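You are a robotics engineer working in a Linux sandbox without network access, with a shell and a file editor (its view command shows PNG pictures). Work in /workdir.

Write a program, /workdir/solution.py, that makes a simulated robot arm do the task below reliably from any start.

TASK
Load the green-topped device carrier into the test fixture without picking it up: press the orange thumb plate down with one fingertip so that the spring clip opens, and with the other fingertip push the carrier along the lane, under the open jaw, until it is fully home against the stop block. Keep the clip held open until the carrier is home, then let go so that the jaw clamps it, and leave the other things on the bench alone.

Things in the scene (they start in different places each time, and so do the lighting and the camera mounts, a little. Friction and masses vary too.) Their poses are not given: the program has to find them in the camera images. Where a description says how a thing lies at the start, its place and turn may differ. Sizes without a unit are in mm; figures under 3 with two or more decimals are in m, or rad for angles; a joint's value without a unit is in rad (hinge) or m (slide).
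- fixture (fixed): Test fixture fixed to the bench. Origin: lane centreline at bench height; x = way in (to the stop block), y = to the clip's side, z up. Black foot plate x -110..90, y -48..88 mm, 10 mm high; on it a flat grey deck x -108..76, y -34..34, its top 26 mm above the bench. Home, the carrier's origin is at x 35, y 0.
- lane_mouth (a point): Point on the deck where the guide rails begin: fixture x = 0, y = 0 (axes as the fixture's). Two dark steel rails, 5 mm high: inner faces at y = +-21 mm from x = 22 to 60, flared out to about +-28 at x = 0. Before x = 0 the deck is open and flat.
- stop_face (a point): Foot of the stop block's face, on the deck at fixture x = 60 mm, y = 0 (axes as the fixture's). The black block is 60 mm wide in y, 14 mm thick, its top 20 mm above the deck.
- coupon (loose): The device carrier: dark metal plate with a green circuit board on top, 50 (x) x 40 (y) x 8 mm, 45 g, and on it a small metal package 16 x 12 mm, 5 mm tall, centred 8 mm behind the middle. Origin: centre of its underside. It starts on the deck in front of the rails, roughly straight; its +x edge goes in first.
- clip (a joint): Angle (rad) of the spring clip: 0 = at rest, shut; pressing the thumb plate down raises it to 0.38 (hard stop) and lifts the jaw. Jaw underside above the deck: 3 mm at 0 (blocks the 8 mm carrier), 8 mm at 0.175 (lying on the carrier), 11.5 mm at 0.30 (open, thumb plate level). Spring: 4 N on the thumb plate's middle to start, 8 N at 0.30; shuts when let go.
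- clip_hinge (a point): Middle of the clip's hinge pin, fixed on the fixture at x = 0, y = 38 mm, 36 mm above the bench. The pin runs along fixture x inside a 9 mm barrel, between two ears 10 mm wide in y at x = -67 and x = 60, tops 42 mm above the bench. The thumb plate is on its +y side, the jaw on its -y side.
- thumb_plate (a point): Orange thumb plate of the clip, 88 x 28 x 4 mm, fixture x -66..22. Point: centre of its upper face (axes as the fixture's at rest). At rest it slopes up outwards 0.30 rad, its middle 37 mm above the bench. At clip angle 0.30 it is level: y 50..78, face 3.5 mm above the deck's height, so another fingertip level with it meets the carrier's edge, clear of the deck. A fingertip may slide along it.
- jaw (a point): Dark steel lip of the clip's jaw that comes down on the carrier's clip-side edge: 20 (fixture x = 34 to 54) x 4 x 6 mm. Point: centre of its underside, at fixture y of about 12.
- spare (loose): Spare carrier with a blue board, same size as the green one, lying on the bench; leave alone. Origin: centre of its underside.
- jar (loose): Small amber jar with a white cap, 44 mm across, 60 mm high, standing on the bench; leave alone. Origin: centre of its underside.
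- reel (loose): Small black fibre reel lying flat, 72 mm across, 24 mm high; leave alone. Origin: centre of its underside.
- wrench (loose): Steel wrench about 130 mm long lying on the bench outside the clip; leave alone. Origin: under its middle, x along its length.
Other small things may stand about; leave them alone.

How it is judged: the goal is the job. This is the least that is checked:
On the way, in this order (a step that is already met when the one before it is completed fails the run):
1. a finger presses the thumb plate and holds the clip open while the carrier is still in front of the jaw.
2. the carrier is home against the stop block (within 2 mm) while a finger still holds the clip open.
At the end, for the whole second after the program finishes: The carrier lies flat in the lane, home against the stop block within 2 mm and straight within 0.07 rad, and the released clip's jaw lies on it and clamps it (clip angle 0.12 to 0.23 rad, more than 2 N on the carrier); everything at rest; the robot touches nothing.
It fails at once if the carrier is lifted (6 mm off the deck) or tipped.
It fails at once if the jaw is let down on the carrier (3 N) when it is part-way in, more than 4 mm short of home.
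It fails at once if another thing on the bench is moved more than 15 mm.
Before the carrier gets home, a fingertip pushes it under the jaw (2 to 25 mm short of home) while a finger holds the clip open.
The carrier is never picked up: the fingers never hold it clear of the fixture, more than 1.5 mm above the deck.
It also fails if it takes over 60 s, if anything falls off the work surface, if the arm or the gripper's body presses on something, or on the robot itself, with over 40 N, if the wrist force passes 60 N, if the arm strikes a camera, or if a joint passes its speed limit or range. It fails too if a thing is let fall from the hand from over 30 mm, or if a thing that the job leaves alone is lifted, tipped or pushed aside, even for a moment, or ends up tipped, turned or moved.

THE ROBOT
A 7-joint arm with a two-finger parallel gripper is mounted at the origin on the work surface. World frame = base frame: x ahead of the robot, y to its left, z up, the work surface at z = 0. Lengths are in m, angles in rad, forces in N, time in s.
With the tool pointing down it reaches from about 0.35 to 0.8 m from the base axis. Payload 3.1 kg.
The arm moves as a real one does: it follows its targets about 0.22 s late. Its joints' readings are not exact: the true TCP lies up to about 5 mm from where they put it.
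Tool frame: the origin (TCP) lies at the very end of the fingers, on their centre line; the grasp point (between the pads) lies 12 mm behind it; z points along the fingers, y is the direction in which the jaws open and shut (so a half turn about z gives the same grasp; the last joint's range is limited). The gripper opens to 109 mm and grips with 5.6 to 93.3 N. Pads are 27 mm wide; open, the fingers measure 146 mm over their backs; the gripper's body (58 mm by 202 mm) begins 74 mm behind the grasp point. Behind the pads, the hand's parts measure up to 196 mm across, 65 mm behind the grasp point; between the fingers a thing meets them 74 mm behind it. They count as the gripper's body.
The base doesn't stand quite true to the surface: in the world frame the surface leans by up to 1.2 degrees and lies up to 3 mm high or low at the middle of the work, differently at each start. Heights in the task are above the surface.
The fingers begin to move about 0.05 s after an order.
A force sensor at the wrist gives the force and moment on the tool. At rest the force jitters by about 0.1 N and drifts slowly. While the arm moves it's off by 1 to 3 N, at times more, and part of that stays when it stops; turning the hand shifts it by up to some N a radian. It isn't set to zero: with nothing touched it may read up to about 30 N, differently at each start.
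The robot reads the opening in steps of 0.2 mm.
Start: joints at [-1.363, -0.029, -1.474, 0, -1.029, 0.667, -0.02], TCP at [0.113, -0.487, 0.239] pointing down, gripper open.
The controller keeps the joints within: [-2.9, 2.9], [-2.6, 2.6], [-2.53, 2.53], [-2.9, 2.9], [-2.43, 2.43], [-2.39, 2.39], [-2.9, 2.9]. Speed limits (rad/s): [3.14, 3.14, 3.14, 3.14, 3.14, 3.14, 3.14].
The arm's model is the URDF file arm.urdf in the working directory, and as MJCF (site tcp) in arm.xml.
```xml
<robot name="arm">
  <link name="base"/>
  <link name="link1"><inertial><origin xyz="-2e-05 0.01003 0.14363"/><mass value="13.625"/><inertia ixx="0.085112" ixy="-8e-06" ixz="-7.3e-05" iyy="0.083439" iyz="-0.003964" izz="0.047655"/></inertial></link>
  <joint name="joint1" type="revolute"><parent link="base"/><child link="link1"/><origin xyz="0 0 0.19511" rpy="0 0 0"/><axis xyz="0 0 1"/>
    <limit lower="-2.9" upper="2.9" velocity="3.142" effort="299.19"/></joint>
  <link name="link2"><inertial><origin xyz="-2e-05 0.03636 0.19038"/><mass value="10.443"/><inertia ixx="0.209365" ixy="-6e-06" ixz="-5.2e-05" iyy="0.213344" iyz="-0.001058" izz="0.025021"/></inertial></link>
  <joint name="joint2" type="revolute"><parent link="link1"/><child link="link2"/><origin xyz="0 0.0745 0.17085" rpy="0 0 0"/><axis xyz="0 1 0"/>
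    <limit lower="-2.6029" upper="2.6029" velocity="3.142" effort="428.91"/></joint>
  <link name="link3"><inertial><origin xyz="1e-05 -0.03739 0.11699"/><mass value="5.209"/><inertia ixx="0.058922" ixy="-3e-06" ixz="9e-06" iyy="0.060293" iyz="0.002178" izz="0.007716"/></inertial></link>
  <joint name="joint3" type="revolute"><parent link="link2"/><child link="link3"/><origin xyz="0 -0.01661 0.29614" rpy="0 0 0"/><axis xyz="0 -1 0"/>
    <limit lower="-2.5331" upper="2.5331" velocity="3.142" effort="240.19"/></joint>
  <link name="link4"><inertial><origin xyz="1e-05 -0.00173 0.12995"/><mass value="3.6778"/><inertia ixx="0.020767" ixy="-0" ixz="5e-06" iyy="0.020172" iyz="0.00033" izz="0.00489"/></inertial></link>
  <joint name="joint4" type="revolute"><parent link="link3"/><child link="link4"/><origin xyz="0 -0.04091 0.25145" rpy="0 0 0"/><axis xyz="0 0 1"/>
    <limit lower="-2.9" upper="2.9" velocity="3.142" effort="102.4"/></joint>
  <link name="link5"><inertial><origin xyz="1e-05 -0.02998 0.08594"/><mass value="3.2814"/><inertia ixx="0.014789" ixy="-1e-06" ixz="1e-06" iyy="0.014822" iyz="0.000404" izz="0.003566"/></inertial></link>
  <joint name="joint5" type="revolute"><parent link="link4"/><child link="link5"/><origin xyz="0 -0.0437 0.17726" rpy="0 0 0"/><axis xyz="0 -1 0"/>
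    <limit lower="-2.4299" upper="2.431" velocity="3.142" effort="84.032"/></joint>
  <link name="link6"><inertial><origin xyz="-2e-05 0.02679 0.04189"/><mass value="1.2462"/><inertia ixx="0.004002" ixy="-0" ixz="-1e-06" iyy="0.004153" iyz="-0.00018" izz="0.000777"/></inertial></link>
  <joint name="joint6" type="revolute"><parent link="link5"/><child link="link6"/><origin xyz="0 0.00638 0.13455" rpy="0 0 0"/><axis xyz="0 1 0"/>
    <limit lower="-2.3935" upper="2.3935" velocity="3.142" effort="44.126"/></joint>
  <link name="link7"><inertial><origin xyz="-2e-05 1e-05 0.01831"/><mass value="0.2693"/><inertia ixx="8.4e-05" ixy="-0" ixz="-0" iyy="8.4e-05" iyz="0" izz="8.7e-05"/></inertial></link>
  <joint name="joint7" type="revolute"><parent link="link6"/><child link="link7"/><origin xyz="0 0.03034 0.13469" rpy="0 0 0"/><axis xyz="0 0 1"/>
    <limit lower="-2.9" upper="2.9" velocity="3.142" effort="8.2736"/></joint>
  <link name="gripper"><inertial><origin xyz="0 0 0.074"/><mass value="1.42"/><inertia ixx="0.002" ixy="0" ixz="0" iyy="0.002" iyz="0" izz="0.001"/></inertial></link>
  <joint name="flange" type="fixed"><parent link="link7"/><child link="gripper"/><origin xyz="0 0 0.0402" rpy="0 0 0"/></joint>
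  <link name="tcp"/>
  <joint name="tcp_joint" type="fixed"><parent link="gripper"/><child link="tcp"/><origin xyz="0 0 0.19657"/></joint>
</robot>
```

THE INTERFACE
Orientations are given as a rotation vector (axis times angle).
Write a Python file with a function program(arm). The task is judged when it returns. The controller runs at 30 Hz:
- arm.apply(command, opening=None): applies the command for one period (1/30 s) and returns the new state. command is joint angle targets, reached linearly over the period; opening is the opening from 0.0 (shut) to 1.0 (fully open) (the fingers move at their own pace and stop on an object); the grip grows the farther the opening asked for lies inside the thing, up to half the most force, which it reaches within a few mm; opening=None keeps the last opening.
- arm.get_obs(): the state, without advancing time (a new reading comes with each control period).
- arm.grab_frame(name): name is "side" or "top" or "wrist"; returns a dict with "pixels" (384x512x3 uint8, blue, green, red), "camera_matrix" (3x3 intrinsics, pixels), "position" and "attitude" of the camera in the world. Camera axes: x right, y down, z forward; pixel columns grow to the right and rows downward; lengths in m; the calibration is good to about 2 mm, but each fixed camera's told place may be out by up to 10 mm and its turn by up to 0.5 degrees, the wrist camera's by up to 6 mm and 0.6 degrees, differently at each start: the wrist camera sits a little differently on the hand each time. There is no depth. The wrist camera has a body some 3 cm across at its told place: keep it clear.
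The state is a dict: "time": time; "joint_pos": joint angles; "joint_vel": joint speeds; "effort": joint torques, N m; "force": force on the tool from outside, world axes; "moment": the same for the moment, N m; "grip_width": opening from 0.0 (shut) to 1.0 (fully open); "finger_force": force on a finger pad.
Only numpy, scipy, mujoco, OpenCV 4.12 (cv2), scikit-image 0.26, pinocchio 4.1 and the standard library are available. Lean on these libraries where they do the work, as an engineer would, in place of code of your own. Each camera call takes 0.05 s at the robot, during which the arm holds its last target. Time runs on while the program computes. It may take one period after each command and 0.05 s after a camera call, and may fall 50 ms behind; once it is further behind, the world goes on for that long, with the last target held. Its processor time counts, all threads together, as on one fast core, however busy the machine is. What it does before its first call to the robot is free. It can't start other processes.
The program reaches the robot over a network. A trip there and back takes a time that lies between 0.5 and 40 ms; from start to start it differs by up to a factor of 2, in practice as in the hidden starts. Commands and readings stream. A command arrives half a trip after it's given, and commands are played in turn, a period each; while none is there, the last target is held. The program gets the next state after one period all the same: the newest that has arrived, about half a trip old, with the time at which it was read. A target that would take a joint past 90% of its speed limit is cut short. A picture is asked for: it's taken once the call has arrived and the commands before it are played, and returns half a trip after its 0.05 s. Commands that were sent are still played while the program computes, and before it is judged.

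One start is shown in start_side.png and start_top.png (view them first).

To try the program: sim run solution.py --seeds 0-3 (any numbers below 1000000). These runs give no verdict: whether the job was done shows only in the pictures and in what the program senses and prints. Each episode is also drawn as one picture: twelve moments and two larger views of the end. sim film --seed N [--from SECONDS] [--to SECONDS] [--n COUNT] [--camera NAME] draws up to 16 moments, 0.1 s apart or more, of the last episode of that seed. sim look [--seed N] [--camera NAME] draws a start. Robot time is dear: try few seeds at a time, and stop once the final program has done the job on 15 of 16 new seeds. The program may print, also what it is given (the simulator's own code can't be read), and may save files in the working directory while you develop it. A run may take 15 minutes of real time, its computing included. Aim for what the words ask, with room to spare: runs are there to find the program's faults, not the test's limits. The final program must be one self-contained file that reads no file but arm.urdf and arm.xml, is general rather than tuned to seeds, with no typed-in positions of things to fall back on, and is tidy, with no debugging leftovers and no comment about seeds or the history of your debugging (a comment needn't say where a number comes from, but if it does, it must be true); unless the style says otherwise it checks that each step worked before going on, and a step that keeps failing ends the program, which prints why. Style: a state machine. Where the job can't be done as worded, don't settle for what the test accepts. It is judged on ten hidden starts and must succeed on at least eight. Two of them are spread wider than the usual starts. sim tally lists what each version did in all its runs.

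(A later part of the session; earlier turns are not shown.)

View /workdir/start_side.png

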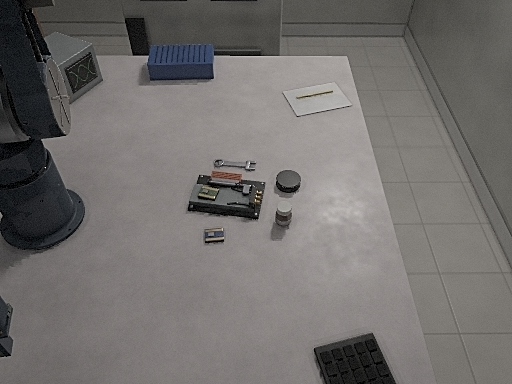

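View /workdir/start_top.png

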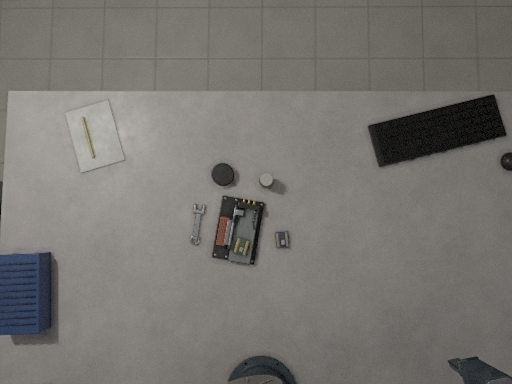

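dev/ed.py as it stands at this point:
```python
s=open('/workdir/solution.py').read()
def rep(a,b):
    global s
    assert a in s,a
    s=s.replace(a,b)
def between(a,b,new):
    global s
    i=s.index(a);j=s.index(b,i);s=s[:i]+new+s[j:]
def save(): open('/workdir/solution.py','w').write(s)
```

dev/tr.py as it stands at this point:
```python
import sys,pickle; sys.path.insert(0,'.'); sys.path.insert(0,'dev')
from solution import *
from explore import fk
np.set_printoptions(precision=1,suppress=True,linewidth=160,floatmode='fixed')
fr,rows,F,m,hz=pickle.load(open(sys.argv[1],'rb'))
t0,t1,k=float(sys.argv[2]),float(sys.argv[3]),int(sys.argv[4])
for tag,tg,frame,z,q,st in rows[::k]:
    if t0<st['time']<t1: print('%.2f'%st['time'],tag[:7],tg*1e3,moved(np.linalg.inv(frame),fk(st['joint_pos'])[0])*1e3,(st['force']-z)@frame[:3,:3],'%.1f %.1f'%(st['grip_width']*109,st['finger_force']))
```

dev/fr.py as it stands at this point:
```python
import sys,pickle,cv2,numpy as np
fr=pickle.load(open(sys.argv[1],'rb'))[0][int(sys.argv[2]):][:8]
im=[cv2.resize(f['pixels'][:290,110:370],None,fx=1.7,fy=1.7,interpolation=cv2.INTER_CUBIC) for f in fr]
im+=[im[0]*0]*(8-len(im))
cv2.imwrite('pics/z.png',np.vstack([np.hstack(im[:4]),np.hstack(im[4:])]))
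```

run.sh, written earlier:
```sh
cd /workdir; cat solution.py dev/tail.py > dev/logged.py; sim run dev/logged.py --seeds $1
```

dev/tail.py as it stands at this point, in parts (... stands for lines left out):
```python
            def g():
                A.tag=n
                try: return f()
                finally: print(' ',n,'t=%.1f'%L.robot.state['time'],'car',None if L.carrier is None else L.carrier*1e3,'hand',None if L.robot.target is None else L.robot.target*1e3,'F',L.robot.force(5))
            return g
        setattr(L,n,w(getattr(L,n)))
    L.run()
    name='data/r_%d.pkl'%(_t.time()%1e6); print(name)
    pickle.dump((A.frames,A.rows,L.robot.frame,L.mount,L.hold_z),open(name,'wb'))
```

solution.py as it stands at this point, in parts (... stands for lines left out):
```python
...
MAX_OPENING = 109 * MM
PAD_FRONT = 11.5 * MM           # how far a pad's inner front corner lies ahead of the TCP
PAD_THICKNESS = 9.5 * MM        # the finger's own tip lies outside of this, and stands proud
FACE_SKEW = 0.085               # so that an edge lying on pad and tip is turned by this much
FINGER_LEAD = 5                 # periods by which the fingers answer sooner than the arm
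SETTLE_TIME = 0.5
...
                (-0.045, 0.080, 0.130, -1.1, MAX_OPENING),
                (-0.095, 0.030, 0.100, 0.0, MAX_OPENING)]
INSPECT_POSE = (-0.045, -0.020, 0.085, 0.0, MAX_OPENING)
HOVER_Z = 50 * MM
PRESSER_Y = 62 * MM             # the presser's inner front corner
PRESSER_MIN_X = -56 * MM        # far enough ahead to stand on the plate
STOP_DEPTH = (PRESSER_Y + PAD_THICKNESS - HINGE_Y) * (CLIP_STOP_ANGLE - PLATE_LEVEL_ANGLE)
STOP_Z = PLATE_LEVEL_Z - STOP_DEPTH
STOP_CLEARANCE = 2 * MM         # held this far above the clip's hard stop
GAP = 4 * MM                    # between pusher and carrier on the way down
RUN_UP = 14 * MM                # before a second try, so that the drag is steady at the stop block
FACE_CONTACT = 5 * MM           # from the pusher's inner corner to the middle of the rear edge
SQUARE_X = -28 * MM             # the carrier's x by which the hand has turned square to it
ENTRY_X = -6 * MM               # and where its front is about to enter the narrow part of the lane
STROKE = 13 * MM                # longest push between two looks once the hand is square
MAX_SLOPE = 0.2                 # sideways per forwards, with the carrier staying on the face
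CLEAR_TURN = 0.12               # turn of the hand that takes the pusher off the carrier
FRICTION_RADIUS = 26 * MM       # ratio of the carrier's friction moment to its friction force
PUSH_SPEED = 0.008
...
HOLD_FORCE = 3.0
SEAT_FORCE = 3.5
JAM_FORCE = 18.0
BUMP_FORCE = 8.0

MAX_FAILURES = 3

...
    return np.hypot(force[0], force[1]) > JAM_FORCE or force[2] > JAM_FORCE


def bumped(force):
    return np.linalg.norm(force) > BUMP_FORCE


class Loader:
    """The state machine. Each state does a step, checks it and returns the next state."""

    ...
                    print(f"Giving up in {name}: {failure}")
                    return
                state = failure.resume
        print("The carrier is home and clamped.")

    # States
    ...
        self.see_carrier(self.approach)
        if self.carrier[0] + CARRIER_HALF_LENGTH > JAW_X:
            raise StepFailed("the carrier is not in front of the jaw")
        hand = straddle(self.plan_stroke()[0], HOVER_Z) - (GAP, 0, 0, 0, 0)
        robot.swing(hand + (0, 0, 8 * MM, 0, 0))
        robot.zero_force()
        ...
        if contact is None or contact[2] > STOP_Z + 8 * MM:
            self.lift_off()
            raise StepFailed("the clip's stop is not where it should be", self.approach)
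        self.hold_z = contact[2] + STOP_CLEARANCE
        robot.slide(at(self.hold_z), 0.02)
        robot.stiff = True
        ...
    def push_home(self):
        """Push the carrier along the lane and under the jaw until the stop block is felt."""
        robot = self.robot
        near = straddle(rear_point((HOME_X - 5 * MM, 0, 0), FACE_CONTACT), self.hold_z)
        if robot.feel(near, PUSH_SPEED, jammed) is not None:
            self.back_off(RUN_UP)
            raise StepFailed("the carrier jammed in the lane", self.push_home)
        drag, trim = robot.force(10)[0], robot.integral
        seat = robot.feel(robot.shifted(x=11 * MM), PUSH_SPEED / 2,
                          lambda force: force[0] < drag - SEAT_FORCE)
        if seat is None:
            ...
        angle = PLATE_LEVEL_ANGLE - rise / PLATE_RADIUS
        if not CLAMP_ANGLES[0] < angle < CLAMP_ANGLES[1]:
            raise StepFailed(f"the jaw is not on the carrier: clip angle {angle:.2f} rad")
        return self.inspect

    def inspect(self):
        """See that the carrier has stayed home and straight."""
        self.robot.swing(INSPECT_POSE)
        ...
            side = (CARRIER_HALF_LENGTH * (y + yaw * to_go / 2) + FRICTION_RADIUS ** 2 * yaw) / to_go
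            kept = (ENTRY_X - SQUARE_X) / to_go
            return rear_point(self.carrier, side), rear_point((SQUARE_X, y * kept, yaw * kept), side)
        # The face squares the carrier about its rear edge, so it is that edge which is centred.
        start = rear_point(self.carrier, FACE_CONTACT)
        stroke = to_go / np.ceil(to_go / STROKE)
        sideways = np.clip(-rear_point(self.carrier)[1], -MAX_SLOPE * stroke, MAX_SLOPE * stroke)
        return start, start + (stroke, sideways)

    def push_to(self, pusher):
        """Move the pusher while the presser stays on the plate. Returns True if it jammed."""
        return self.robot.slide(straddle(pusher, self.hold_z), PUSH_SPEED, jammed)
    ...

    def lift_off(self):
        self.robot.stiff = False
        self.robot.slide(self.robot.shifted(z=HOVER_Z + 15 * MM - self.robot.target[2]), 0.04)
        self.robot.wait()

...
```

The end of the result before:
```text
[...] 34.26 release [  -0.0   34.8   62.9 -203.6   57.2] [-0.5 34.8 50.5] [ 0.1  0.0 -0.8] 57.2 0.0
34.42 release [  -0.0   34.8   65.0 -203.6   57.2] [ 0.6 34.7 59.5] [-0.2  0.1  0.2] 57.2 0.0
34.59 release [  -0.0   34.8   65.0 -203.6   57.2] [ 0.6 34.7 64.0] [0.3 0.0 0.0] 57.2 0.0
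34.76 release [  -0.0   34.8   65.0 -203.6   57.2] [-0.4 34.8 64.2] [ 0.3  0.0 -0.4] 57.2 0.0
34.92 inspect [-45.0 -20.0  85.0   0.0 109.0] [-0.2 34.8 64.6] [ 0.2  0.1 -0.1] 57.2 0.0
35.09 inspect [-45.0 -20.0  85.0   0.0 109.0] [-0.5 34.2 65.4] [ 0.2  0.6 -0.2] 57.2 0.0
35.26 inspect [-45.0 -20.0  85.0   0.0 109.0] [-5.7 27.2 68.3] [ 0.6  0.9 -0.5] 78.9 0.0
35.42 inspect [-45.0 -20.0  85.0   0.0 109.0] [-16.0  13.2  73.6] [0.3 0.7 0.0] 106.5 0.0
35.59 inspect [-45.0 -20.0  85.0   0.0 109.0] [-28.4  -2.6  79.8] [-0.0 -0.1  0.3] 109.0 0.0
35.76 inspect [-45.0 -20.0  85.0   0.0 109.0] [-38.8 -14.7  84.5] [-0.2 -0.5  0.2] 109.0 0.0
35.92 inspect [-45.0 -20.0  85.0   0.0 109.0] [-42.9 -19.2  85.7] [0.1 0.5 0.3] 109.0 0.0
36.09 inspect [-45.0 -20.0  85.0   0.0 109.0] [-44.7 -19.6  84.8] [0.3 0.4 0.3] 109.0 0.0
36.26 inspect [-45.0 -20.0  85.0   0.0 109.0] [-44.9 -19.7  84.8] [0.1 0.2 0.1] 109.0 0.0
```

```bash
cd /workdir; PYTHONPATH=dev python - <<'E'
from ed import *
rep("FACE_SKEW = 0.085","FACE_SKEW = 0.095")
rep("CLEAR_TURN = 0.12 ","CLEAR_TURN = 0.14 ")
rep("HOVER_Z = 50 * MM","HOVER_Z = 62 * MM\nHEIGHT_DOUBT = 14 * MM          # the pictures give heights no better than this")
rep("STOP_CLEARANCE = 2","MIN_TRAVEL = 10.5 * MM          # from first touch to the hard stop is about 15 mm\nSTOP_CLEARANCE = 2")
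rep("SQUARE_X =","FACE_SLACK = 2.5 * MM           # how far from there the middle may lie\nSQUARE_X =")
between("        hand = straddle(self.plan_stroke()[0]","        self.hold_z = contact",'''        robot.swing(straddle(self.plan_stroke()[0], HOVER_Z) - (GAP, 0, 0, 0, 0))
        robot.zero_force()
        return self.open_clip

    def open_clip(self):
        """Press the plate to its hard stop, which gives the true height, then ease off."""
        robot, stop = self.robot, None

        def at(z):
            return robot.shifted(z=z - robot.target[2])

        def stopped(force):
            return force[2] > STOP_FORCE

        touch = robot.feel(at(STOP_Z), 0.012, lambda force: force[2] > TOUCH_FORCE)
        if touch is not None:
            if robot.feel(at(touch[2] - MIN_TRAVEL), 0.008, stopped) is None:
                stop = robot.feel(at(STOP_Z - HEIGHT_DOUBT), 0.003, stopped)
        if stop is None or touch[2] - stop[2] < MIN_TRAVEL or stop[2] > STOP_Z + HEIGHT_DOUBT:
            self.lift_off()
            raise StepFailed("the thumb plate did not go down to its stop", self.survey)
''')
rep("self.hold_z = contact[2]","self.hold_z = stop[2]")
between("def bumped","class Loader","")
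rep("BUMP_FORCE = 8.0\n","")
rep("z=HOVER_Z + 15 * MM - self","z=HOVER_Z + 10 * MM - self")
between("        # The face squares","    def push_to",'''        # The face pushes, and the carrier follows it. It is only moved along the rear edge if it
        # has to be, since that drags the carrier a little.
        start, pusher = rear_point(self.carrier, FACE_CONTACT), pusher_corner(self.robot.target)
        if np.abs(pusher - start).max() < FACE_SLACK:
            start[1] = pusher[1]
        stroke = to_go / np.ceil(to_go / STROKE)
        return start, start + (stroke, np.clip(-y, -MAX_SLOPE * stroke, MAX_SLOPE * stroke))

''')
rep('''        near = straddle(rear_point((HOME_X - 5 * MM, 0, 0), FACE_CONTACT), self.hold_z)
''','''        side = pusher_corner(robot.target)[1] - rear_point(self.carrier)[1]
        side = np.clip(side, FACE_CONTACT - FACE_SLACK, FACE_CONTACT + FACE_SLACK)
        near = straddle(rear_point((HOME_X - 6 * MM, 0, 0), side), self.hold_z)
''')
rep("robot.shifted(x=11 * MM)","robot.shifted(x=12 * MM)")
rep('''        return self.inspect

    def inspect''','''        print(f"Clip angle on letting go: {angle:.2f} rad")
        return self.inspect

    def inspect''')
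rep('print("The carrier is home and clamped.")','print(f"The carrier is clamped, seen {(HOME_X - self.carrier[0]) / MM:.1f} mm from home "\n              f"and turned by {self.carrier[2]:.3f} rad.")')
save()
E
python - <<'E'
s=open('/workdir/dev/tail.py').read()
s=s.replace("    name='data/r_%d.pkl'%(_t.time()%1e6); print(name)","""    if L.hold_z:
        for tag in ('advance','push_home'):
            R=[r for r in A.rows if r[0]==tag]
            if not R: continue
            z=np.array([moved(np.linalg.inv(r[2]),L.robot.tool_pose(r[5]['joint_pos'])[:3,3]) for r in R]); f=np.array([(r[5]['force']-r[3])@r[2][:3,:3] for r in R])
            k=z[:,0]<-0.008
            print(' ',tag,'dz',np.array([z[:,2].min()-L.hold_z,z[:,2].max()-L.hold_z])*1e3,'Fx med/min before seat/min',np.array([np.median(f[:,0]),f[k,0].min(),f[:,0].min()]),'Fz',np.array([f[:,2].min(),f[:,2].max()]))
    name='data/r_%d.pkl'%(_t.time()*1e3%1e9); print(name)""").replace("finally: print","finally:\n                    if n not in ('find_fixture','survey','push_home','release'): print")
open('/workdir/dev/tail.py','w').write(s)
E
sh dev/run.sh 5-8
```

```text
seed 5: ran (38.09 s, 0.29 s of it while the program computed)
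  peaks (forces smoothed over 0.04 s; joint_speed as a share of its limit): {'wrist_N': 15.75, 'joint_speed': 0.65}
  printed:
      approach t=10.3 car [ -58.9   -1.2 -112.2] hand [ -84.6   34.7   62.  -415.7   69.7] F [-0.  0. -0.]
      open_clip t=16.1 car [ -58.9   -1.2 -112.2] hand [ -84.6   34.7   33.9 -415.7   69.7] F [ 0.3 -4.   7.1]
      advance t=19.5 car [-28.3   0.4   2.8] hand [-61.5  30.6  33.9 -96.3  65. ] F [-4.5  2.2  5.8]
      advance t=22.0 car [-17.6   1.9  -7.3] hand [-50.9  34.7  33.9 -95.2  57.3] F [-5.   0.8  5.9]
      advance t=24.2 car [-7.1  0.9 22.4] hand [-40.3  33.7  33.9 -94.5  59.1] F [-5.5  0.1  6.2]
      confirm_home t=32.0 car [ 34.1  -0.1 -13.7] hand [   0.4   33.7   33.9 -234.4   59.5] F [-3.2  2.1  6.1]
    Clip angle on letting go: 0.13 rad
      inspect t=36.7 car [34.7 -0.1 -2.5] hand [-44.6 -21.1  85.    1.7 109. ] F [ 0.1 -0.1  0.1]
    The carrier is clamped, seen 0.3 mm from home and turned by -0.003 rad.
      advance dz [-0.7  0.8] Fx med/min before seat/min [-4.6 -5.7 -5.7] Fz [4.9 7.5]
      push_home dz [-0.5  0.4] Fx med/min before seat/min [ -5.2  -7.2 -10.5] Fz [ 5.6 10.7]
    data/r_214720116.pkl
seed 6: ran (36.23 s, 0.3 s of it while the program computed)
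  peaks (forces smoothed over 0.04 s; joint_speed as a share of its limit): {'wrist_N': 16.04, 'joint_speed': 0.65}
  printed:
      approach t=10.1 car [-31.2  -1.5 149.8] hand [-69.2  32.   62.  -94.7  62.6] F [0. 0. 0.]
      open_clip t=16.4 car [-31.2  -1.5 149.8] hand [-69.2  32.   28.2 -94.7  62.6] F [-0.4 -1.   6.3]
      advance t=18.9 car [-19.4  -1.3 104.8] hand [-52.6  33.6  28.2 -97.   61.1] F [-4.5  1.3  5.7]
      advance t=20.4 car [-14.1  -1.3  72. ] hand [-47.1  33.8  28.2 -94.5  58.9] F [-4.8  1.   6.2]
      advance t=22.1 car [-6.8 -1.2 10.4] hand [-40.   34.6  28.2 -94.6  57.5] F [-4.9 -0.5  6.4]
      confirm_home t=29.9 car [34.   0.5 -5.1] hand [   0.7   35.7   28.2 -234.2   55.9] F [-3.   2.5  5.9]
    Clip angle on letting go: 0.14 rad
      inspect t=34.8 car [34.6  0.7 -3.8] hand [-44.7 -21.5  85.    1.2 109. ] F [ 0.4  0.1 -0.2]
    The carrier is clamped, seen 0.4 mm from home and turned by -0.004 rad.
      advance dz [-0.5  0.8] Fx med/min before seat/min [-4.4 -5.2 -5.2] Fz [5.3 7. ]
      push_home dz [-0.6  0.3] Fx med/min before seat/min [-4.7 -5.1 -9.6] Fz [ 5.6 10.1]
    data/r_214719054.pkl
seed 7: ran (37.58 s, 0.28 s of it while the program computed)
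  peaks (forces smoothed over 0.04 s; joint_speed as a share of its limit): {'wrist_N': 16.46, 'joint_speed': 0.65}
  printed:
      approach t=10.6 car [-50.9   3.1  78.7] hand [ -80.9   37.3   62.  -339.7   60.5] F [-0.  0. -0.]
      open_clip t=16.5 car [-50.9   3.1  78.7] hand [ -80.9   37.3   30.8 -339.7   60.5] F [ 0.7 -4.   6.9]
      advance t=19.4 car [-27.    2.4  68. ] hand [-61.8  34.2  30.8 -94.7  57.8] F [-3.5  3.6  5.1]
      advance t=21.5 car [-16.9   1.8 137.8] hand [-51.1  33.3  30.8 -95.1  60.1] F [-5.9 -0.4  6.3]
      advance t=23.7 car [ -6.    0.4 119.1] hand [-40.2  32.4  30.8 -95.1  61.8] F [-6.4 -0.2  6.8]
      confirm_home t=31.4 car [35.4 -0.4 -4.9] hand [   1.3   34.    30.8 -237.9   59.1] F [-3.6  0.8  6. ]
    Clip angle on letting go: 0.15 rad
      inspect t=36.1 car [35.4 -0.2 -3.5] hand [-45.  -21.   85.    4.3 109. ] F [ 0.1  0.  -0.2]
    The carrier is clamped, seen -0.4 mm from home and turned by -0.003 rad.
      advance dz [-0.7  0.8] Fx med/min before seat/min [-5.1 -7.8 -7.8] Fz [4.8 8.1]
      push_home dz [-0.5  0.2] Fx med/min before seat/min [ -5.9  -8.1 -11.3] Fz [ 5.5 11. ]
    data/r_214719837.pkl
seed 8: ran (37.13 s, 0.27 s of it while the program computed)
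  peaks (forces smoothed over 0.04 s; joint_speed as a share of its limit): {'wrist_N': 15.59, 'joint_speed': 0.65}
  printed:
      approach t=10.7 car [-34.6  -1.4 -32.9] hand [-72.   30.6  62.  -94.7  65.3] F [0. 0. 0.]
      open_clip t=16.7 car [-34.6  -1.4 -32.9] hand [-72.   30.6  30.7 -94.7  65.3] F [-0.6  0.2  6. ]
      advance t=18.5 car [-29.   -0.3  -3.7] hand [-61.3  30.8  30.7 -97.2  65.1] F [-4.9  0.4  5.7]
      advance t=20.9 car [-18.6   1.1 -18.7] hand [-51.4  34.8  30.7 -95.4  57.2] F [-4.9  0.4  5.9]
      advance t=23.1 car [ -6.8   0.4 -11.4] hand [-39.4  34.2  30.7 -94.7  58.1] F [-5.   0.4  6.1]
      confirm_home t=30.9 car [34.  -0.3 -9.7] hand [   0.9   33.9   30.7 -234.5   58.7] F [-3.6  2.5  5.6]
    Clip angle on letting go: 0.14 rad
      inspect t=35.7 car [34.4 -0.2 -2.8] hand [-44.8 -20.9  85.    2.5 109. ] F [ 0.2  0.  -0.1]
    The carrier is clamped, seen 0.6 mm from home and turned by -0.003 rad.
      advance dz [-0.6  0.7] Fx med/min before seat/min [-4.9 -5.3 -5.3] Fz [5.2 6.6]
      push_home dz [-0.4  0.3] Fx med/min before seat/min [-5.  -5.5 -9.8] Fz [ 5.4 10.2]
    data/r_214719471.pkl
seed 5 drawn, picture: /workdir/pics/film_11_5.png
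seed 6 drawn, picture: /workdir/pics/film_11_6.png
seed 7 drawn, picture: /workdir/pics/film_11_7.png
seed 8 drawn, picture: /workdir/pics/film_11_8.png
4 run
```

View /workdir/pics/film_11_7.png

```bash
cd /workdir; python dev/tr.py data/r_214719837.pkl 19.4 27 4; python dev/tr.py data/r_214720116.pkl 32.3 34 1;python dev/tr.py data/r_214720116.pkl 11 13 2; python dev/fr.py data/r_214719837.pkl 5
```

View /workdir/pics/z.png

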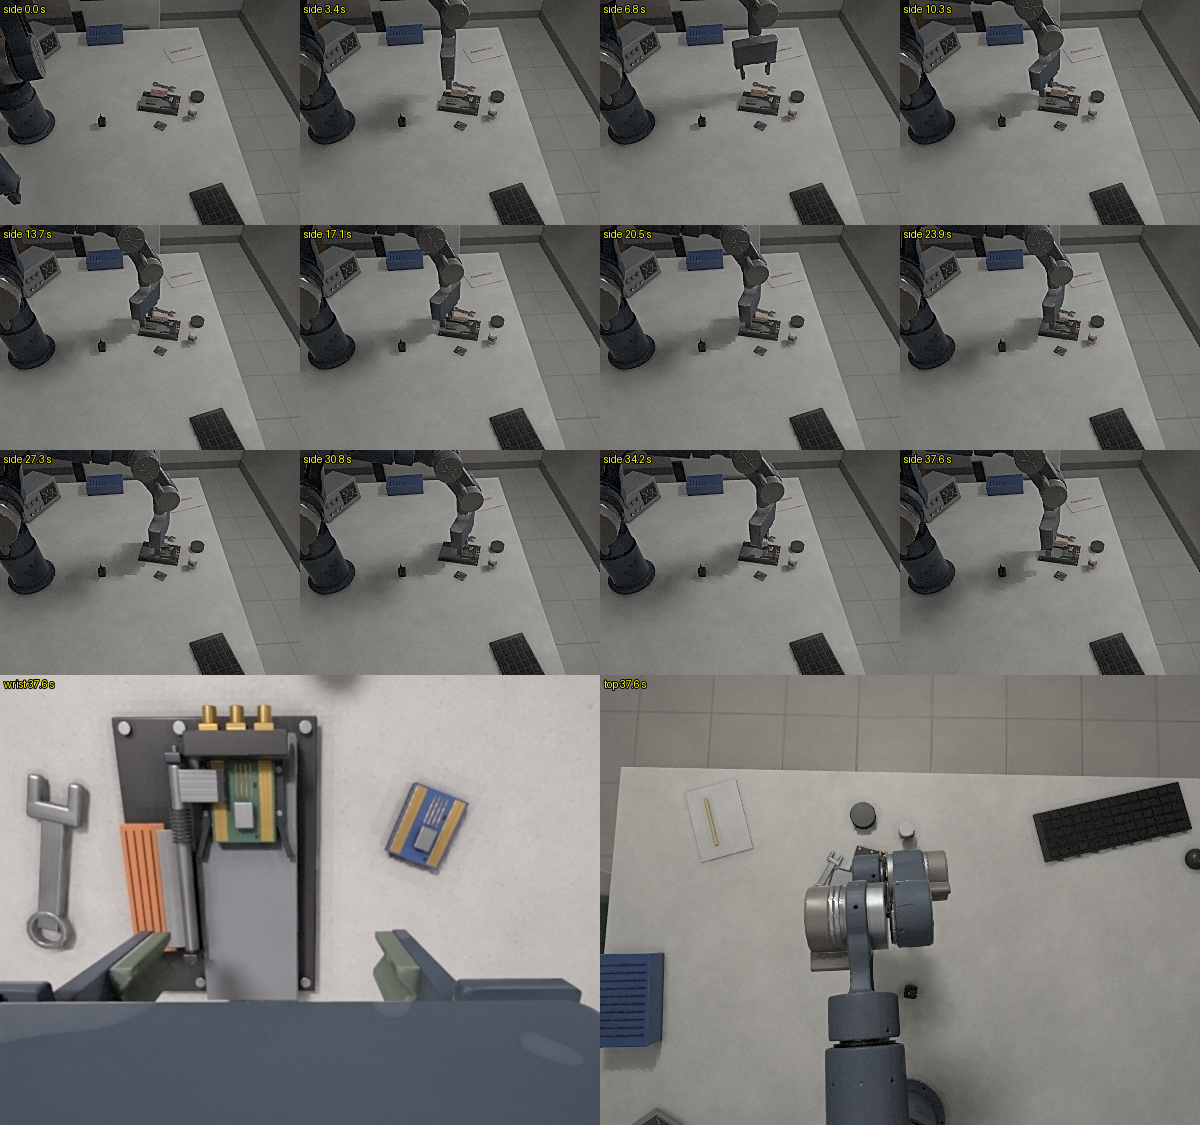

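```text
19.57 advance [-61.6  34.2  30.8 -94.7  57.9] [-61.3  34.4  30.9] [-3.3  3.8  5.0] 57.9 2.7
19.71 advance [-61.0  34.2  30.8 -94.7  58.0] [-61.3  34.4  30.9] [-3.4  3.5  5.2] 57.9 2.7
19.84 advance [-60.7  34.2  30.8 -94.7  58.0] [-61.3  34.4  30.9] [-3.3  3.9  5.0] 57.9 2.7
19.98 advance [-59.9  34.1  30.8 -94.7  58.2] [-61.2  34.2  30.8] [-3.6  3.6  5.2] 57.9 2.8
20.11 advance [-58.7  34.0  30.8 -94.7  58.4] [-61.1  34.0  30.7] [-4.1  3.5  5.7] 58.1 3.0
20.24 advance [-57.3  33.9  30.8 -94.7  58.7] [-60.7  33.6  30.6] [-4.9  3.3  6.1] 58.1 3.2
20.38 advance [-55.7  33.7  30.8 -94.7  59.0] [-60.0  33.2  30.4] [-5.7  2.4  6.4] 58.4 3.4
20.51 advance [-54.1  33.6  30.8 -94.7  59.3] [-58.4  32.7  30.4] [-6.0  1.2  6.9] 58.6 3.5
20.64 advance [-52.7  33.4  30.8 -94.7  59.6] [-56.7  32.5  30.4] [-6.2  0.6  7.1] 59.0 3.6
20.77 advance [-51.5  33.3  30.8 -94.7  59.8] [-54.6  32.4  30.4] [-6.0 -0.0  6.9] 59.3 3.5
20.91 advance [-50.7  33.2  30.8 -94.7  60.0] [-52.6  32.5  30.5] [-5.7  0.1  6.4] 59.5 3.4
21.04 advance [-50.4  33.2  30.8 -94.7  60.1] [-51.2  32.6  30.6] [-5.6 -0.3  6.1] 59.7 3.3
21.18 advance [-50.4  33.2  30.8 -94.7  60.1] [-50.3  32.6  30.6] [-5.4 -0.3  6.2] 59.9 3.3
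21.31 advance [-50.4  33.2  30.8 -94.7  60.1] [-50.3  32.6  30.6] [-5.8 -0.1  6.1] 59.9 3.3
21.44 advance [-50.4  33.2  30.8 -94.7  60.1] [-50.3  32.6  30.7] [-5.9 -0.3  6.2] 59.9 3.3
21.67 advance [-51.1  33.3  30.8 -95.1  60.1] [-50.9  32.7  30.7] [-5.6 -0.8  6.4] 59.9 3.3
21.80 advance [-51.0  33.2  30.8 -94.7  60.0] [-50.9  32.7  30.7] [-5.5 -1.2  6.5] 59.9 3.3
21.93 advance [-50.8  33.2  30.8 -94.7  60.0] [-50.9  32.7  30.7] [-5.4 -1.2  6.5] 59.9 3.3
22.07 advance [-50.2  33.2  30.8 -94.7  60.1] [-50.9  32.7  30.7] [-5.2 -1.8  6.4] 59.9 3.4
22.20 advance [-49.1  33.1  30.8 -94.7  60.3] [-50.9  32.8  30.8] [-5.9 -2.0  6.6] 59.9 3.4
22.33 advance [-47.7  33.0  30.8 -94.7  60.5] [-49.5  33.3  31.0] [-5.2 -1.2  6.3] 60.2 3.2
22.47 advance [-46.1  32.8  30.8 -94.7  60.8] [-48.6  33.4  30.9] [-5.7 -0.6  6.2] 60.2 3.3
22.60 advance [-44.5  32.7  30.8 -94.7  61.0] [-47.4  33.4  30.9] [-6.1 -0.2  6.8] 60.4 3.4
22.73 advance [-43.0  32.6  30.8 -94.7  61.3] [-45.9  33.3  30.9] [-6.2  0.5  7.1] 60.9 3.7
22.87 advance [-41.6  32.5  30.8 -94.7  61.5] [-44.8  33.1  30.8] [-7.3  1.1  7.6] 61.1 4.0
23.00 advance [-40.6  32.4  30.8 -94.7  61.7] [-43.3  32.8  30.7] [-7.6  0.4  7.8] 61.3 4.1
23.13 advance [-40.1  32.3  30.8 -94.7  61.8] [-41.9  32.6  30.7] [-7.6  0.5  7.9] 61.5 4.1
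23.27 advance [-40.0  32.3  30.8 -94.7  61.8] [-40.8  32.5  30.7] [-7.2  0.3  8.0] 61.8 4.2
23.40 advance [-40.0  32.3  30.8 -94.7  61.8] [-40.3  32.5  30.7] [-7.6  0.1  7.7] 61.8 4.1
23.53 advance [-40.0  32.3  30.8 -94.7  61.8] [-40.3  32.5  30.6] [-7.8  0.2  7.4] 61.8 4.0
23.67 advance [-40.0  32.3  30.8 -94.7  61.8] [-39.7  32.5  30.7] [-6.2 -0.3  6.4] 61.8 3.5
23.89 push_ho [-39.4  32.4  30.8 -95.1  61.7] [-39.9  32.6  30.7] [-6.2  0.1  6.4] 61.8 3.5
24.02 push_ho [-38.3  32.5  30.8 -95.0  61.6] [-39.8  32.6  30.7] [-6.5 -0.3  6.1] 61.8 3.4
24.16 push_ho [-37.3  32.5  30.8 -95.0  61.6] [-38.2  32.7  30.9] [-5.3  0.1  5.8] 61.8 3.2
24.29 push_ho [-36.2  32.5  30.8 -95.0  61.5] [-37.4  32.7  30.9] [-5.5  0.4  5.9] 61.8 3.2
24.43 push_ho [-35.1  32.6  30.8 -95.0  61.4] [-36.5  32.7  30.8] [-5.6  0.4  5.7] 61.5 3.2
24.56 push_ho [-34.1  32.6  30.8 -95.0  61.3] [-35.8  32.7  30.8] [-5.9  0.8  5.9] 61.5 3.4
24.69 push_ho [-33.0  32.7  30.8 -95.0  61.2] [-35.5  32.6  30.7] [-6.9  1.2  6.7] 61.5 4.1
24.82 push_ho [-31.9  32.7  30.8 -95.0  61.2] [-35.0  32.5  30.6] [-7.8  1.2  6.8] 61.3 3.5
24.96 push_ho [-30.9  32.7  30.8 -95.0  61.1] [-32.0  32.7  30.9] [-5.0 -0.2  6.1] 61.3 3.2
25.09 push_ho [-29.8  32.8  30.8 -95.0  61.0] [-31.1  32.7  30.8] [-5.6  0.0  6.1] 61.1 3.3
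25.23 push_ho [-28.7  32.8  30.8 -94.9  60.9] [-30.3  32.7  30.8] [-5.7  0.5  6.6] 61.1 3.4
25.36 push_ho [-27.7  32.8  30.8 -94.9  60.8] [-29.4  32.8  30.8] [-5.8  0.5  6.8] 61.1 3.5
25.49 push_ho [-26.6  32.9  30.8 -94.9  60.7] [-28.5  32.8  30.8] [-5.9  0.4  6.9] 60.9 3.5
25.62 push_ho [-25.5  32.9  30.8 -94.9  60.7] [-27.4  32.8  30.8] [-5.9  0.4  7.0] 60.9 3.5
25.76 push_ho [-24.4  33.0  30.8 -94.9  60.6] [-26.3  32.8  30.7] [-6.0  0.1  7.0] 60.9 3.5
25.89 push_ho [-23.4  33.0  30.8 -94.9  60.5] [-25.2  32.9  30.7] [-5.9  0.3  6.9] 60.6 3.5
26.02 push_ho [-22.3  33.0  30.8 -94.9  60.4] [-24.1  32.9  30.7] [-5.9  0.3  6.7] 60.6 3.5
26.16 push_ho [-21.2  33.1  30.8 -94.9  60.3] [-23.0  32.9  30.7] [-6.0 -0.0  6.9] 60.6 3.5
26.29 push_ho [-20.2  33.1  30.8 -94.9  60.3] [-22.0  33.0  30.7] [-6.2  0.1  6.7] 60.4 3.5
26.43 push_ho [-19.1  33.2  30.8 -94.9  60.2] [-20.9  33.0  30.7] [-6.2  0.2  6.9] 60.4 3.5
26.56 push_ho [-18.0  33.2  30.8 -94.8  60.1] [-19.8  33.1  30.7] [-5.9  0.3  6.7] 60.2 3.5
26.69 push_ho [-17.0  33.2  30.8 -94.8  60.0] [-18.7  33.1  30.7] [-6.0  0.3  6.8] 60.2 3.5
26.82 push_ho [-15.9  33.3  30.8 -94.8  59.9] [-17.7  33.2  30.7] [-6.1  0.6  6.7] 60.2 3.5
26.96 push_ho [-14.8  33.3  30.8 -94.8  59.9] [-16.6  33.2  30.7] [-6.0  0.0  6.8] 59.9 3.5
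32.33 release [   0.4   33.7   36.1 -234.4   59.5] [ 1.9 33.9 34.3] [-1.5  1.7  6.1] 59.5 3.1
32.36 release [   0.4   33.7   36.3 -234.4   59.5] [ 1.9 34.0 34.3] [-1.4  1.4  6.2] 59.5 3.1
32.39 release [   0.4   33.7   36.6 -234.4   59.5] [ 1.9 34.0 34.3] [-0.8  1.1  6.0] 59.5 3.1
32.42 release [   0.4   33.7   36.9 -234.4   59.5] [ 1.9 34.0 34.4] [-0.7  1.2  6.0] 59.5 3.1
32.46 release [   0.4   33.7   37.1 -234.4   59.5] [ 1.9 34.0 34.4] [-0.3  1.2  6.2] 59.5 3.1
32.49 release [   0.4   33.7   37.4 -234.4   59.5] [ 1.9 34.0 34.4] [-0.2  1.1  6.3] 59.5 3.1
32.52 release [   0.4   33.7   37.7 -234.4   59.5] [ 1.9 34.0 34.4] [0.0 1.1 6.1] 59.5 3.1
32.56 release [   0.4   33.7   37.9 -234.4   59.5] [ 1.9 34.0 34.5] [0.4 1.2 6.1] 59.5 3.1
32.59 release [   0.4   33.7   38.2 -234.4   59.5] [ 1.9 34.0 34.5] [0.6 1.2 6.2] 59.5 3.1
32.62 release [   0.4   33.7   38.5 -234.4   59.5] [ 1.9 34.0 34.5] [0.8 1.1 6.2] 59.5 3.1
32.66 release [   0.4   33.7   38.7 -234.4   59.5] [ 1.9 34.0 34.5] [1.1 1.1 6.2] 59.5 3.1
32.69 release [   0.4   33.7   39.0 -234.4   59.5] [ 1.9 34.0 34.6] [1.4 1.2 5.9] 59.5 3.0
32.73 release [   0.4   33.7   39.3 -234.4   59.5] [ 1.9 34.0 34.8] [1.7 1.5 5.5] 59.5 3.0
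32.76 release [   0.4   33.7   39.5 -234.4   59.5] [ 1.9 34.1 35.0] [1.6 1.6 5.5] 59.5 2.9
32.79 release [   0.4   33.7   39.8 -234.4   59.5] [ 1.9 34.1 35.3] [1.7 1.8 5.2] 59.5 2.8
32.83 release [   0.4   33.7   40.1 -234.4   59.5] [ 1.9 34.2 35.5] [1.6 1.3 5.1] 59.5 2.7
32.86 release [   0.4   33.7   40.3 -234.4   59.5] [ 1.9 34.2 35.7] [1.8 1.5 4.9] 59.5 2.6
32.89 release [   0.4   33.7   40.6 -234.4   59.5] [ 1.9 34.3 36.0] [1.7 1.6 4.8] 59.5 2.6
32.92 release [   0.4   33.7   40.9 -234.4   59.5] [ 1.9 34.3 36.2] [2.4 1.9 4.5] 59.5 2.5
32.96 release [   0.4   33.7   41.1 -234.4   59.5] [ 1.8 34.3 36.5] [2.7 2.2 4.2] 59.5 2.4
32.99 release [   0.4   33.7   41.4 -234.4   59.5] [ 1.6 34.2 37.0] [2.8 1.9 4.3] 59.5 2.3
33.02 release [   0.4   33.7   41.7 -234.4   59.5] [ 1.3 34.1 37.6] [2.4 1.5 4.3] 59.5 2.2
33.06 release [   0.4   33.7   41.9 -234.4   59.5] [ 1.1 34.1 38.2] [2.4 1.3 4.2] 59.5 2.1
33.09 release [   0.4   33.7   42.2 -234.4   59.5] [ 1.0 34.0 38.8] [2.5 1.3 4.1] 59.5 2.1
33.12 release [   0.4   33.7   42.5 -234.4   59.5] [ 1.0 34.1 39.3] [2.6 1.5 3.8] 59.5 2.0
33.16 release [   0.4   33.7   42.7 -234.4   59.5] [ 1.0 34.1 39.9] [2.7 1.5 3.8] 59.5 2.0
33.19 release [   0.4   33.7   43.0 -234.4   59.5] [ 0.8 34.0 40.3] [2.7 1.1 3.6] 59.5 1.9
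33.23 release [   0.4   33.7   43.3 -234.4   59.5] [ 0.6 34.0 40.7] [2.5 1.0 3.7] 59.5 1.9
33.26 release [   0.4   33.7   43.5 -234.4   59.5] [ 0.4 33.9 41.0] [2.5 1.1 3.0] 59.5 1.4
33.29 release [   0.4   33.7   43.8 -234.4   59.5] [-0.2 33.7 41.2] [1.6 0.1 2.3] 59.5 1.0
33.33 release [   0.4   33.7   44.1 -234.4   59.5] [-0.9 33.5 41.2] [1.0 0.1 1.9] 59.5 1.0
33.36 release [   0.4   33.7   44.3 -234.4   59.5] [-1.3 33.5 41.2] [ 1.1 -0.0  1.2] 59.5 0.9
33.39 release [   0.4   33.7   44.6 -234.4   59.5] [-1.5 33.4 41.4] [ 0.8 -0.2  0.6] 59.5 0.4
33.42 release [   0.4   33.7   44.9 -234.4   59.5] [-1.9 33.4 41.6] [-0.1 -0.5  0.1] 59.5 0.0
33.46 release [   0.4   33.7   45.1 -234.4   59.5] [-2.3 33.3 41.7] [-0.4 -0.3 -0.2] 59.5 0.0
33.49 release [   0.4   33.7   45.4 -234.4   59.5] [-2.3 33.3 41.9] [-0.3 -0.2 -0.5] 59.5 0.0
33.52 release [   0.4   33.7   45.7 -234.4   59.5] [-2.1 33.4 42.3] [-0.4 -0.3 -0.3] 59.5 0.0
33.56 release [   0.4   33.7   45.9 -234.4   59.5] [-1.6 33.4 42.8] [-0.2 -0.2 -0.2] 59.5 0.0
33.59 release [   0.4   33.7   46.2 -234.4   59.5] [-1.2 33.6 43.3] [ 0.3  0.0 -0.1] 59.5 0.0
33.62 release [   0.4   33.7   46.5 -234.4   59.5] [-0.7 33.7 43.8] [ 0.2 -0.2  0.1] 59.5 0.0
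33.66 release [   0.4   33.7   46.7 -234.4   59.5] [-0.4 33.7 44.3] [ 0.2 -0.2 -0.2] 59.5 0.0
33.69 release [   0.4   33.7   47.0 -234.4   59.5] [-0.2 33.8 44.8] [ 0.1 -0.2  0.0] 59.5 0.0
33.73 release [   0.4   33.7   47.3 -234.4   59.5] [-0.2 33.8 45.1] [ 0.0 -0.1  0.0] 59.5 0.0
33.76 release [   0.4   33.7   47.5 -234.4   59.5] [-0.1 33.8 45.4] [ 0.0 -0.1 -0.2] 59.5 0.0
33.79 release [   0.4   33.7   47.8 -234.4   59.5] [-0.1 33.8 45.7] [ 0.2 -0.4 -0.1] 59.5 0.0
33.83 release [   0.4   33.7   48.1 -234.4   59.5] [-0.1 33.8 46.0] [-0.1 -0.2 -0.1] 59.5 0.0
33.86 release [   0.4   33.7   48.3 -234.4   59.5] [-0.0 33.8 46.2] [-0.2 -0.2 -0.2] 59.5 0.0
33.89 release [   0.4   33.7   48.6 -234.4   59.5] [ 0.0 33.9 46.5] [-0.0 -0.2 -0.2] 59.5 0.0
33.92 release [   0.4   33.7   48.9 -234.4   59.5] [ 0.1 33.9 46.8] [ 0.1 -0.4 -0.3] 59.5 0.0
33.96 release [   0.4   33.7   49.1 -234.4   59.5] [ 0.1 33.9 47.1] [ 0.1 -0.2 -0.2] 59.5 0.0
33.99 release [   0.4   33.7   49.4 -234.4   59.5] [ 0.2 33.9 47.4] [ 0.1 -0.0 -0.1] 59.5 0.0
11.01 open_cl [ -84.6   34.7   54.0 -415.7   69.7] [-84.6  34.6  56.8] [0.0 0.0 0.0] 69.7 0.0
11.07 open_cl [ -84.6   34.7   53.2 -415.7   69.7] [-84.6  34.6  56.0] [0.1 0.3 0.2] 69.7 0.0
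11.14 open_cl [ -84.6   34.7   52.4 -415.7   69.7] [-84.6  34.6  55.2] [0.2 0.3 0.1] 69.7 0.0
11.21 open_cl [ -84.6   34.7   51.6 -415.7   69.7] [-84.6  34.7  54.5] [ 0.2 -0.0 -0.0] 69.7 0.0
11.28 open_cl [ -84.6   34.7   50.8 -415.7   69.7] [-84.6  34.7  53.7] [ 0.3  0.2 -0.0] 69.7 0.0
11.34 open_cl [ -84.6   34.7   50.0 -415.7   69.7] [-84.6  34.6  52.9] [ 0.1 -0.1  0.1] 69.7 0.0
11.41 open_cl [ -84.6   34.7   49.2 -415.7   69.7] [-84.6  34.6  52.1] [0.0 0.3 0.3] 69.7 0.0
11.47 open_cl [ -84.6   34.7   48.4 -415.7   69.7] [-84.5  34.6  51.3] [-0.4  0.1  0.2] 69.7 0.0
11.54 open_cl [ -84.6   34.7   47.6 -415.7   69.7] [-84.5  34.6  50.5] [-0.1 -0.1  0.1] 69.7 0.0
11.61 open_cl [ -84.6   34.7   46.8 -415.7   69.7] [-84.5  34.6  49.7] [0.2 0.3 0.2] 69.7 0.0
11.68 open_cl [ -84.6   34.7   46.0 -415.7   69.7] [-84.5  34.6  48.9] [ 0.0 -0.1  0.3] 69.7 0.0
11.74 open_cl [ -84.6   34.7   45.2 -415.7   69.7] [-84.5  34.5  48.1] [ 0.1  0.0 -0.2] 69.7 0.0
11.81 open_cl [ -84.6   34.7   44.4 -415.7   69.7] [-84.5  34.5  47.3] [-0.2 -0.3  0.0] 69.7 0.1
11.88 open_cl [ -84.6   34.7   43.6 -415.7   69.7] [-84.5  34.6  46.7] [-0.6 -0.3  2.7] 69.7 1.2
11.94 open_cl [ -84.6   34.7   43.1 -415.7   69.7] [-84.4  34.6  46.1] [-0.9  0.4  2.8] 69.7 1.3
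12.01 open_cl [ -84.6   34.7   42.6 -415.7   69.7] [-84.4  34.7  45.2] [-0.9  1.0  2.8] 69.7 1.4
12.07 open_cl [ -84.6   34.7   42.0 -415.7   69.7] [-84.4  34.7  44.4] [-0.9  1.0  3.0] 69.7 1.5
12.14 open_cl [ -84.6   34.7   41.5 -415.7   69.7] [-84.4  34.8  43.7] [-1.0  0.7  3.4] 69.7 1.6
12.21 open_cl [ -84.6   34.7   41.0 -415.7   69.7] [-84.4  34.8  43.1] [-0.6  0.5  3.4] 69.7 1.6
12.28 open_cl [ -84.6   34.7   40.4 -415.7   69.7] [-84.4  34.9  42.6] [-0.7  0.6  3.6] 69.7 1.7
12.34 open_cl [ -84.6   34.7   39.9 -415.7   69.7] [-84.4  34.9  42.0] [-0.8  0.6  3.6] 69.7 1.8
12.41 open_cl [ -84.6   34.7   39.4 -415.7   69.7] [-84.4  34.9  41.5] [-0.8  0.5  3.9] 69.7 1.8
12.47 open_cl [ -84.6   34.7   38.9 -415.7   69.7] [-84.4  34.9  40.9] [-0.8  0.8  4.0] 69.7 1.9
12.54 open_cl [ -84.6   34.7   38.3 -415.7   69.7] [-84.4  34.9  40.4] [-0.6  0.6  3.8] 69.7 1.9
12.61 open_cl [ -84.6   34.7   37.8 -415.7   69.7] [-84.4  34.9  39.8] [-0.8  0.8  4.0] 69.7 2.0
12.68 open_cl [ -84.6   34.7   37.3 -415.7   69.7] [-84.4  34.9  39.3] [-0.7  0.5  4.3] 69.7 2.1
12.74 open_cl [ -84.6   34.7   36.8 -415.7   69.7] [-84.4  34.8  38.8] [-0.7  0.7  4.4] 69.7 2.1
12.81 open_cl [ -84.6   34.7   36.2 -415.7   69.7] [-84.4  34.8  38.2] [-0.7  0.4  4.8] 69.7 2.2
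12.88 open_cl [ -84.6   34.7   36.0 -415.7   69.7] [-84.4  34.8  37.7] [-0.7  0.3  4.6] 69.7 2.3
12.94 open_cl [ -84.6   34.7   35.8 -415.7   69.7] [-84.4  34.7  37.2] [-0.5 -0.1  4.8] 69.7 2.4
```

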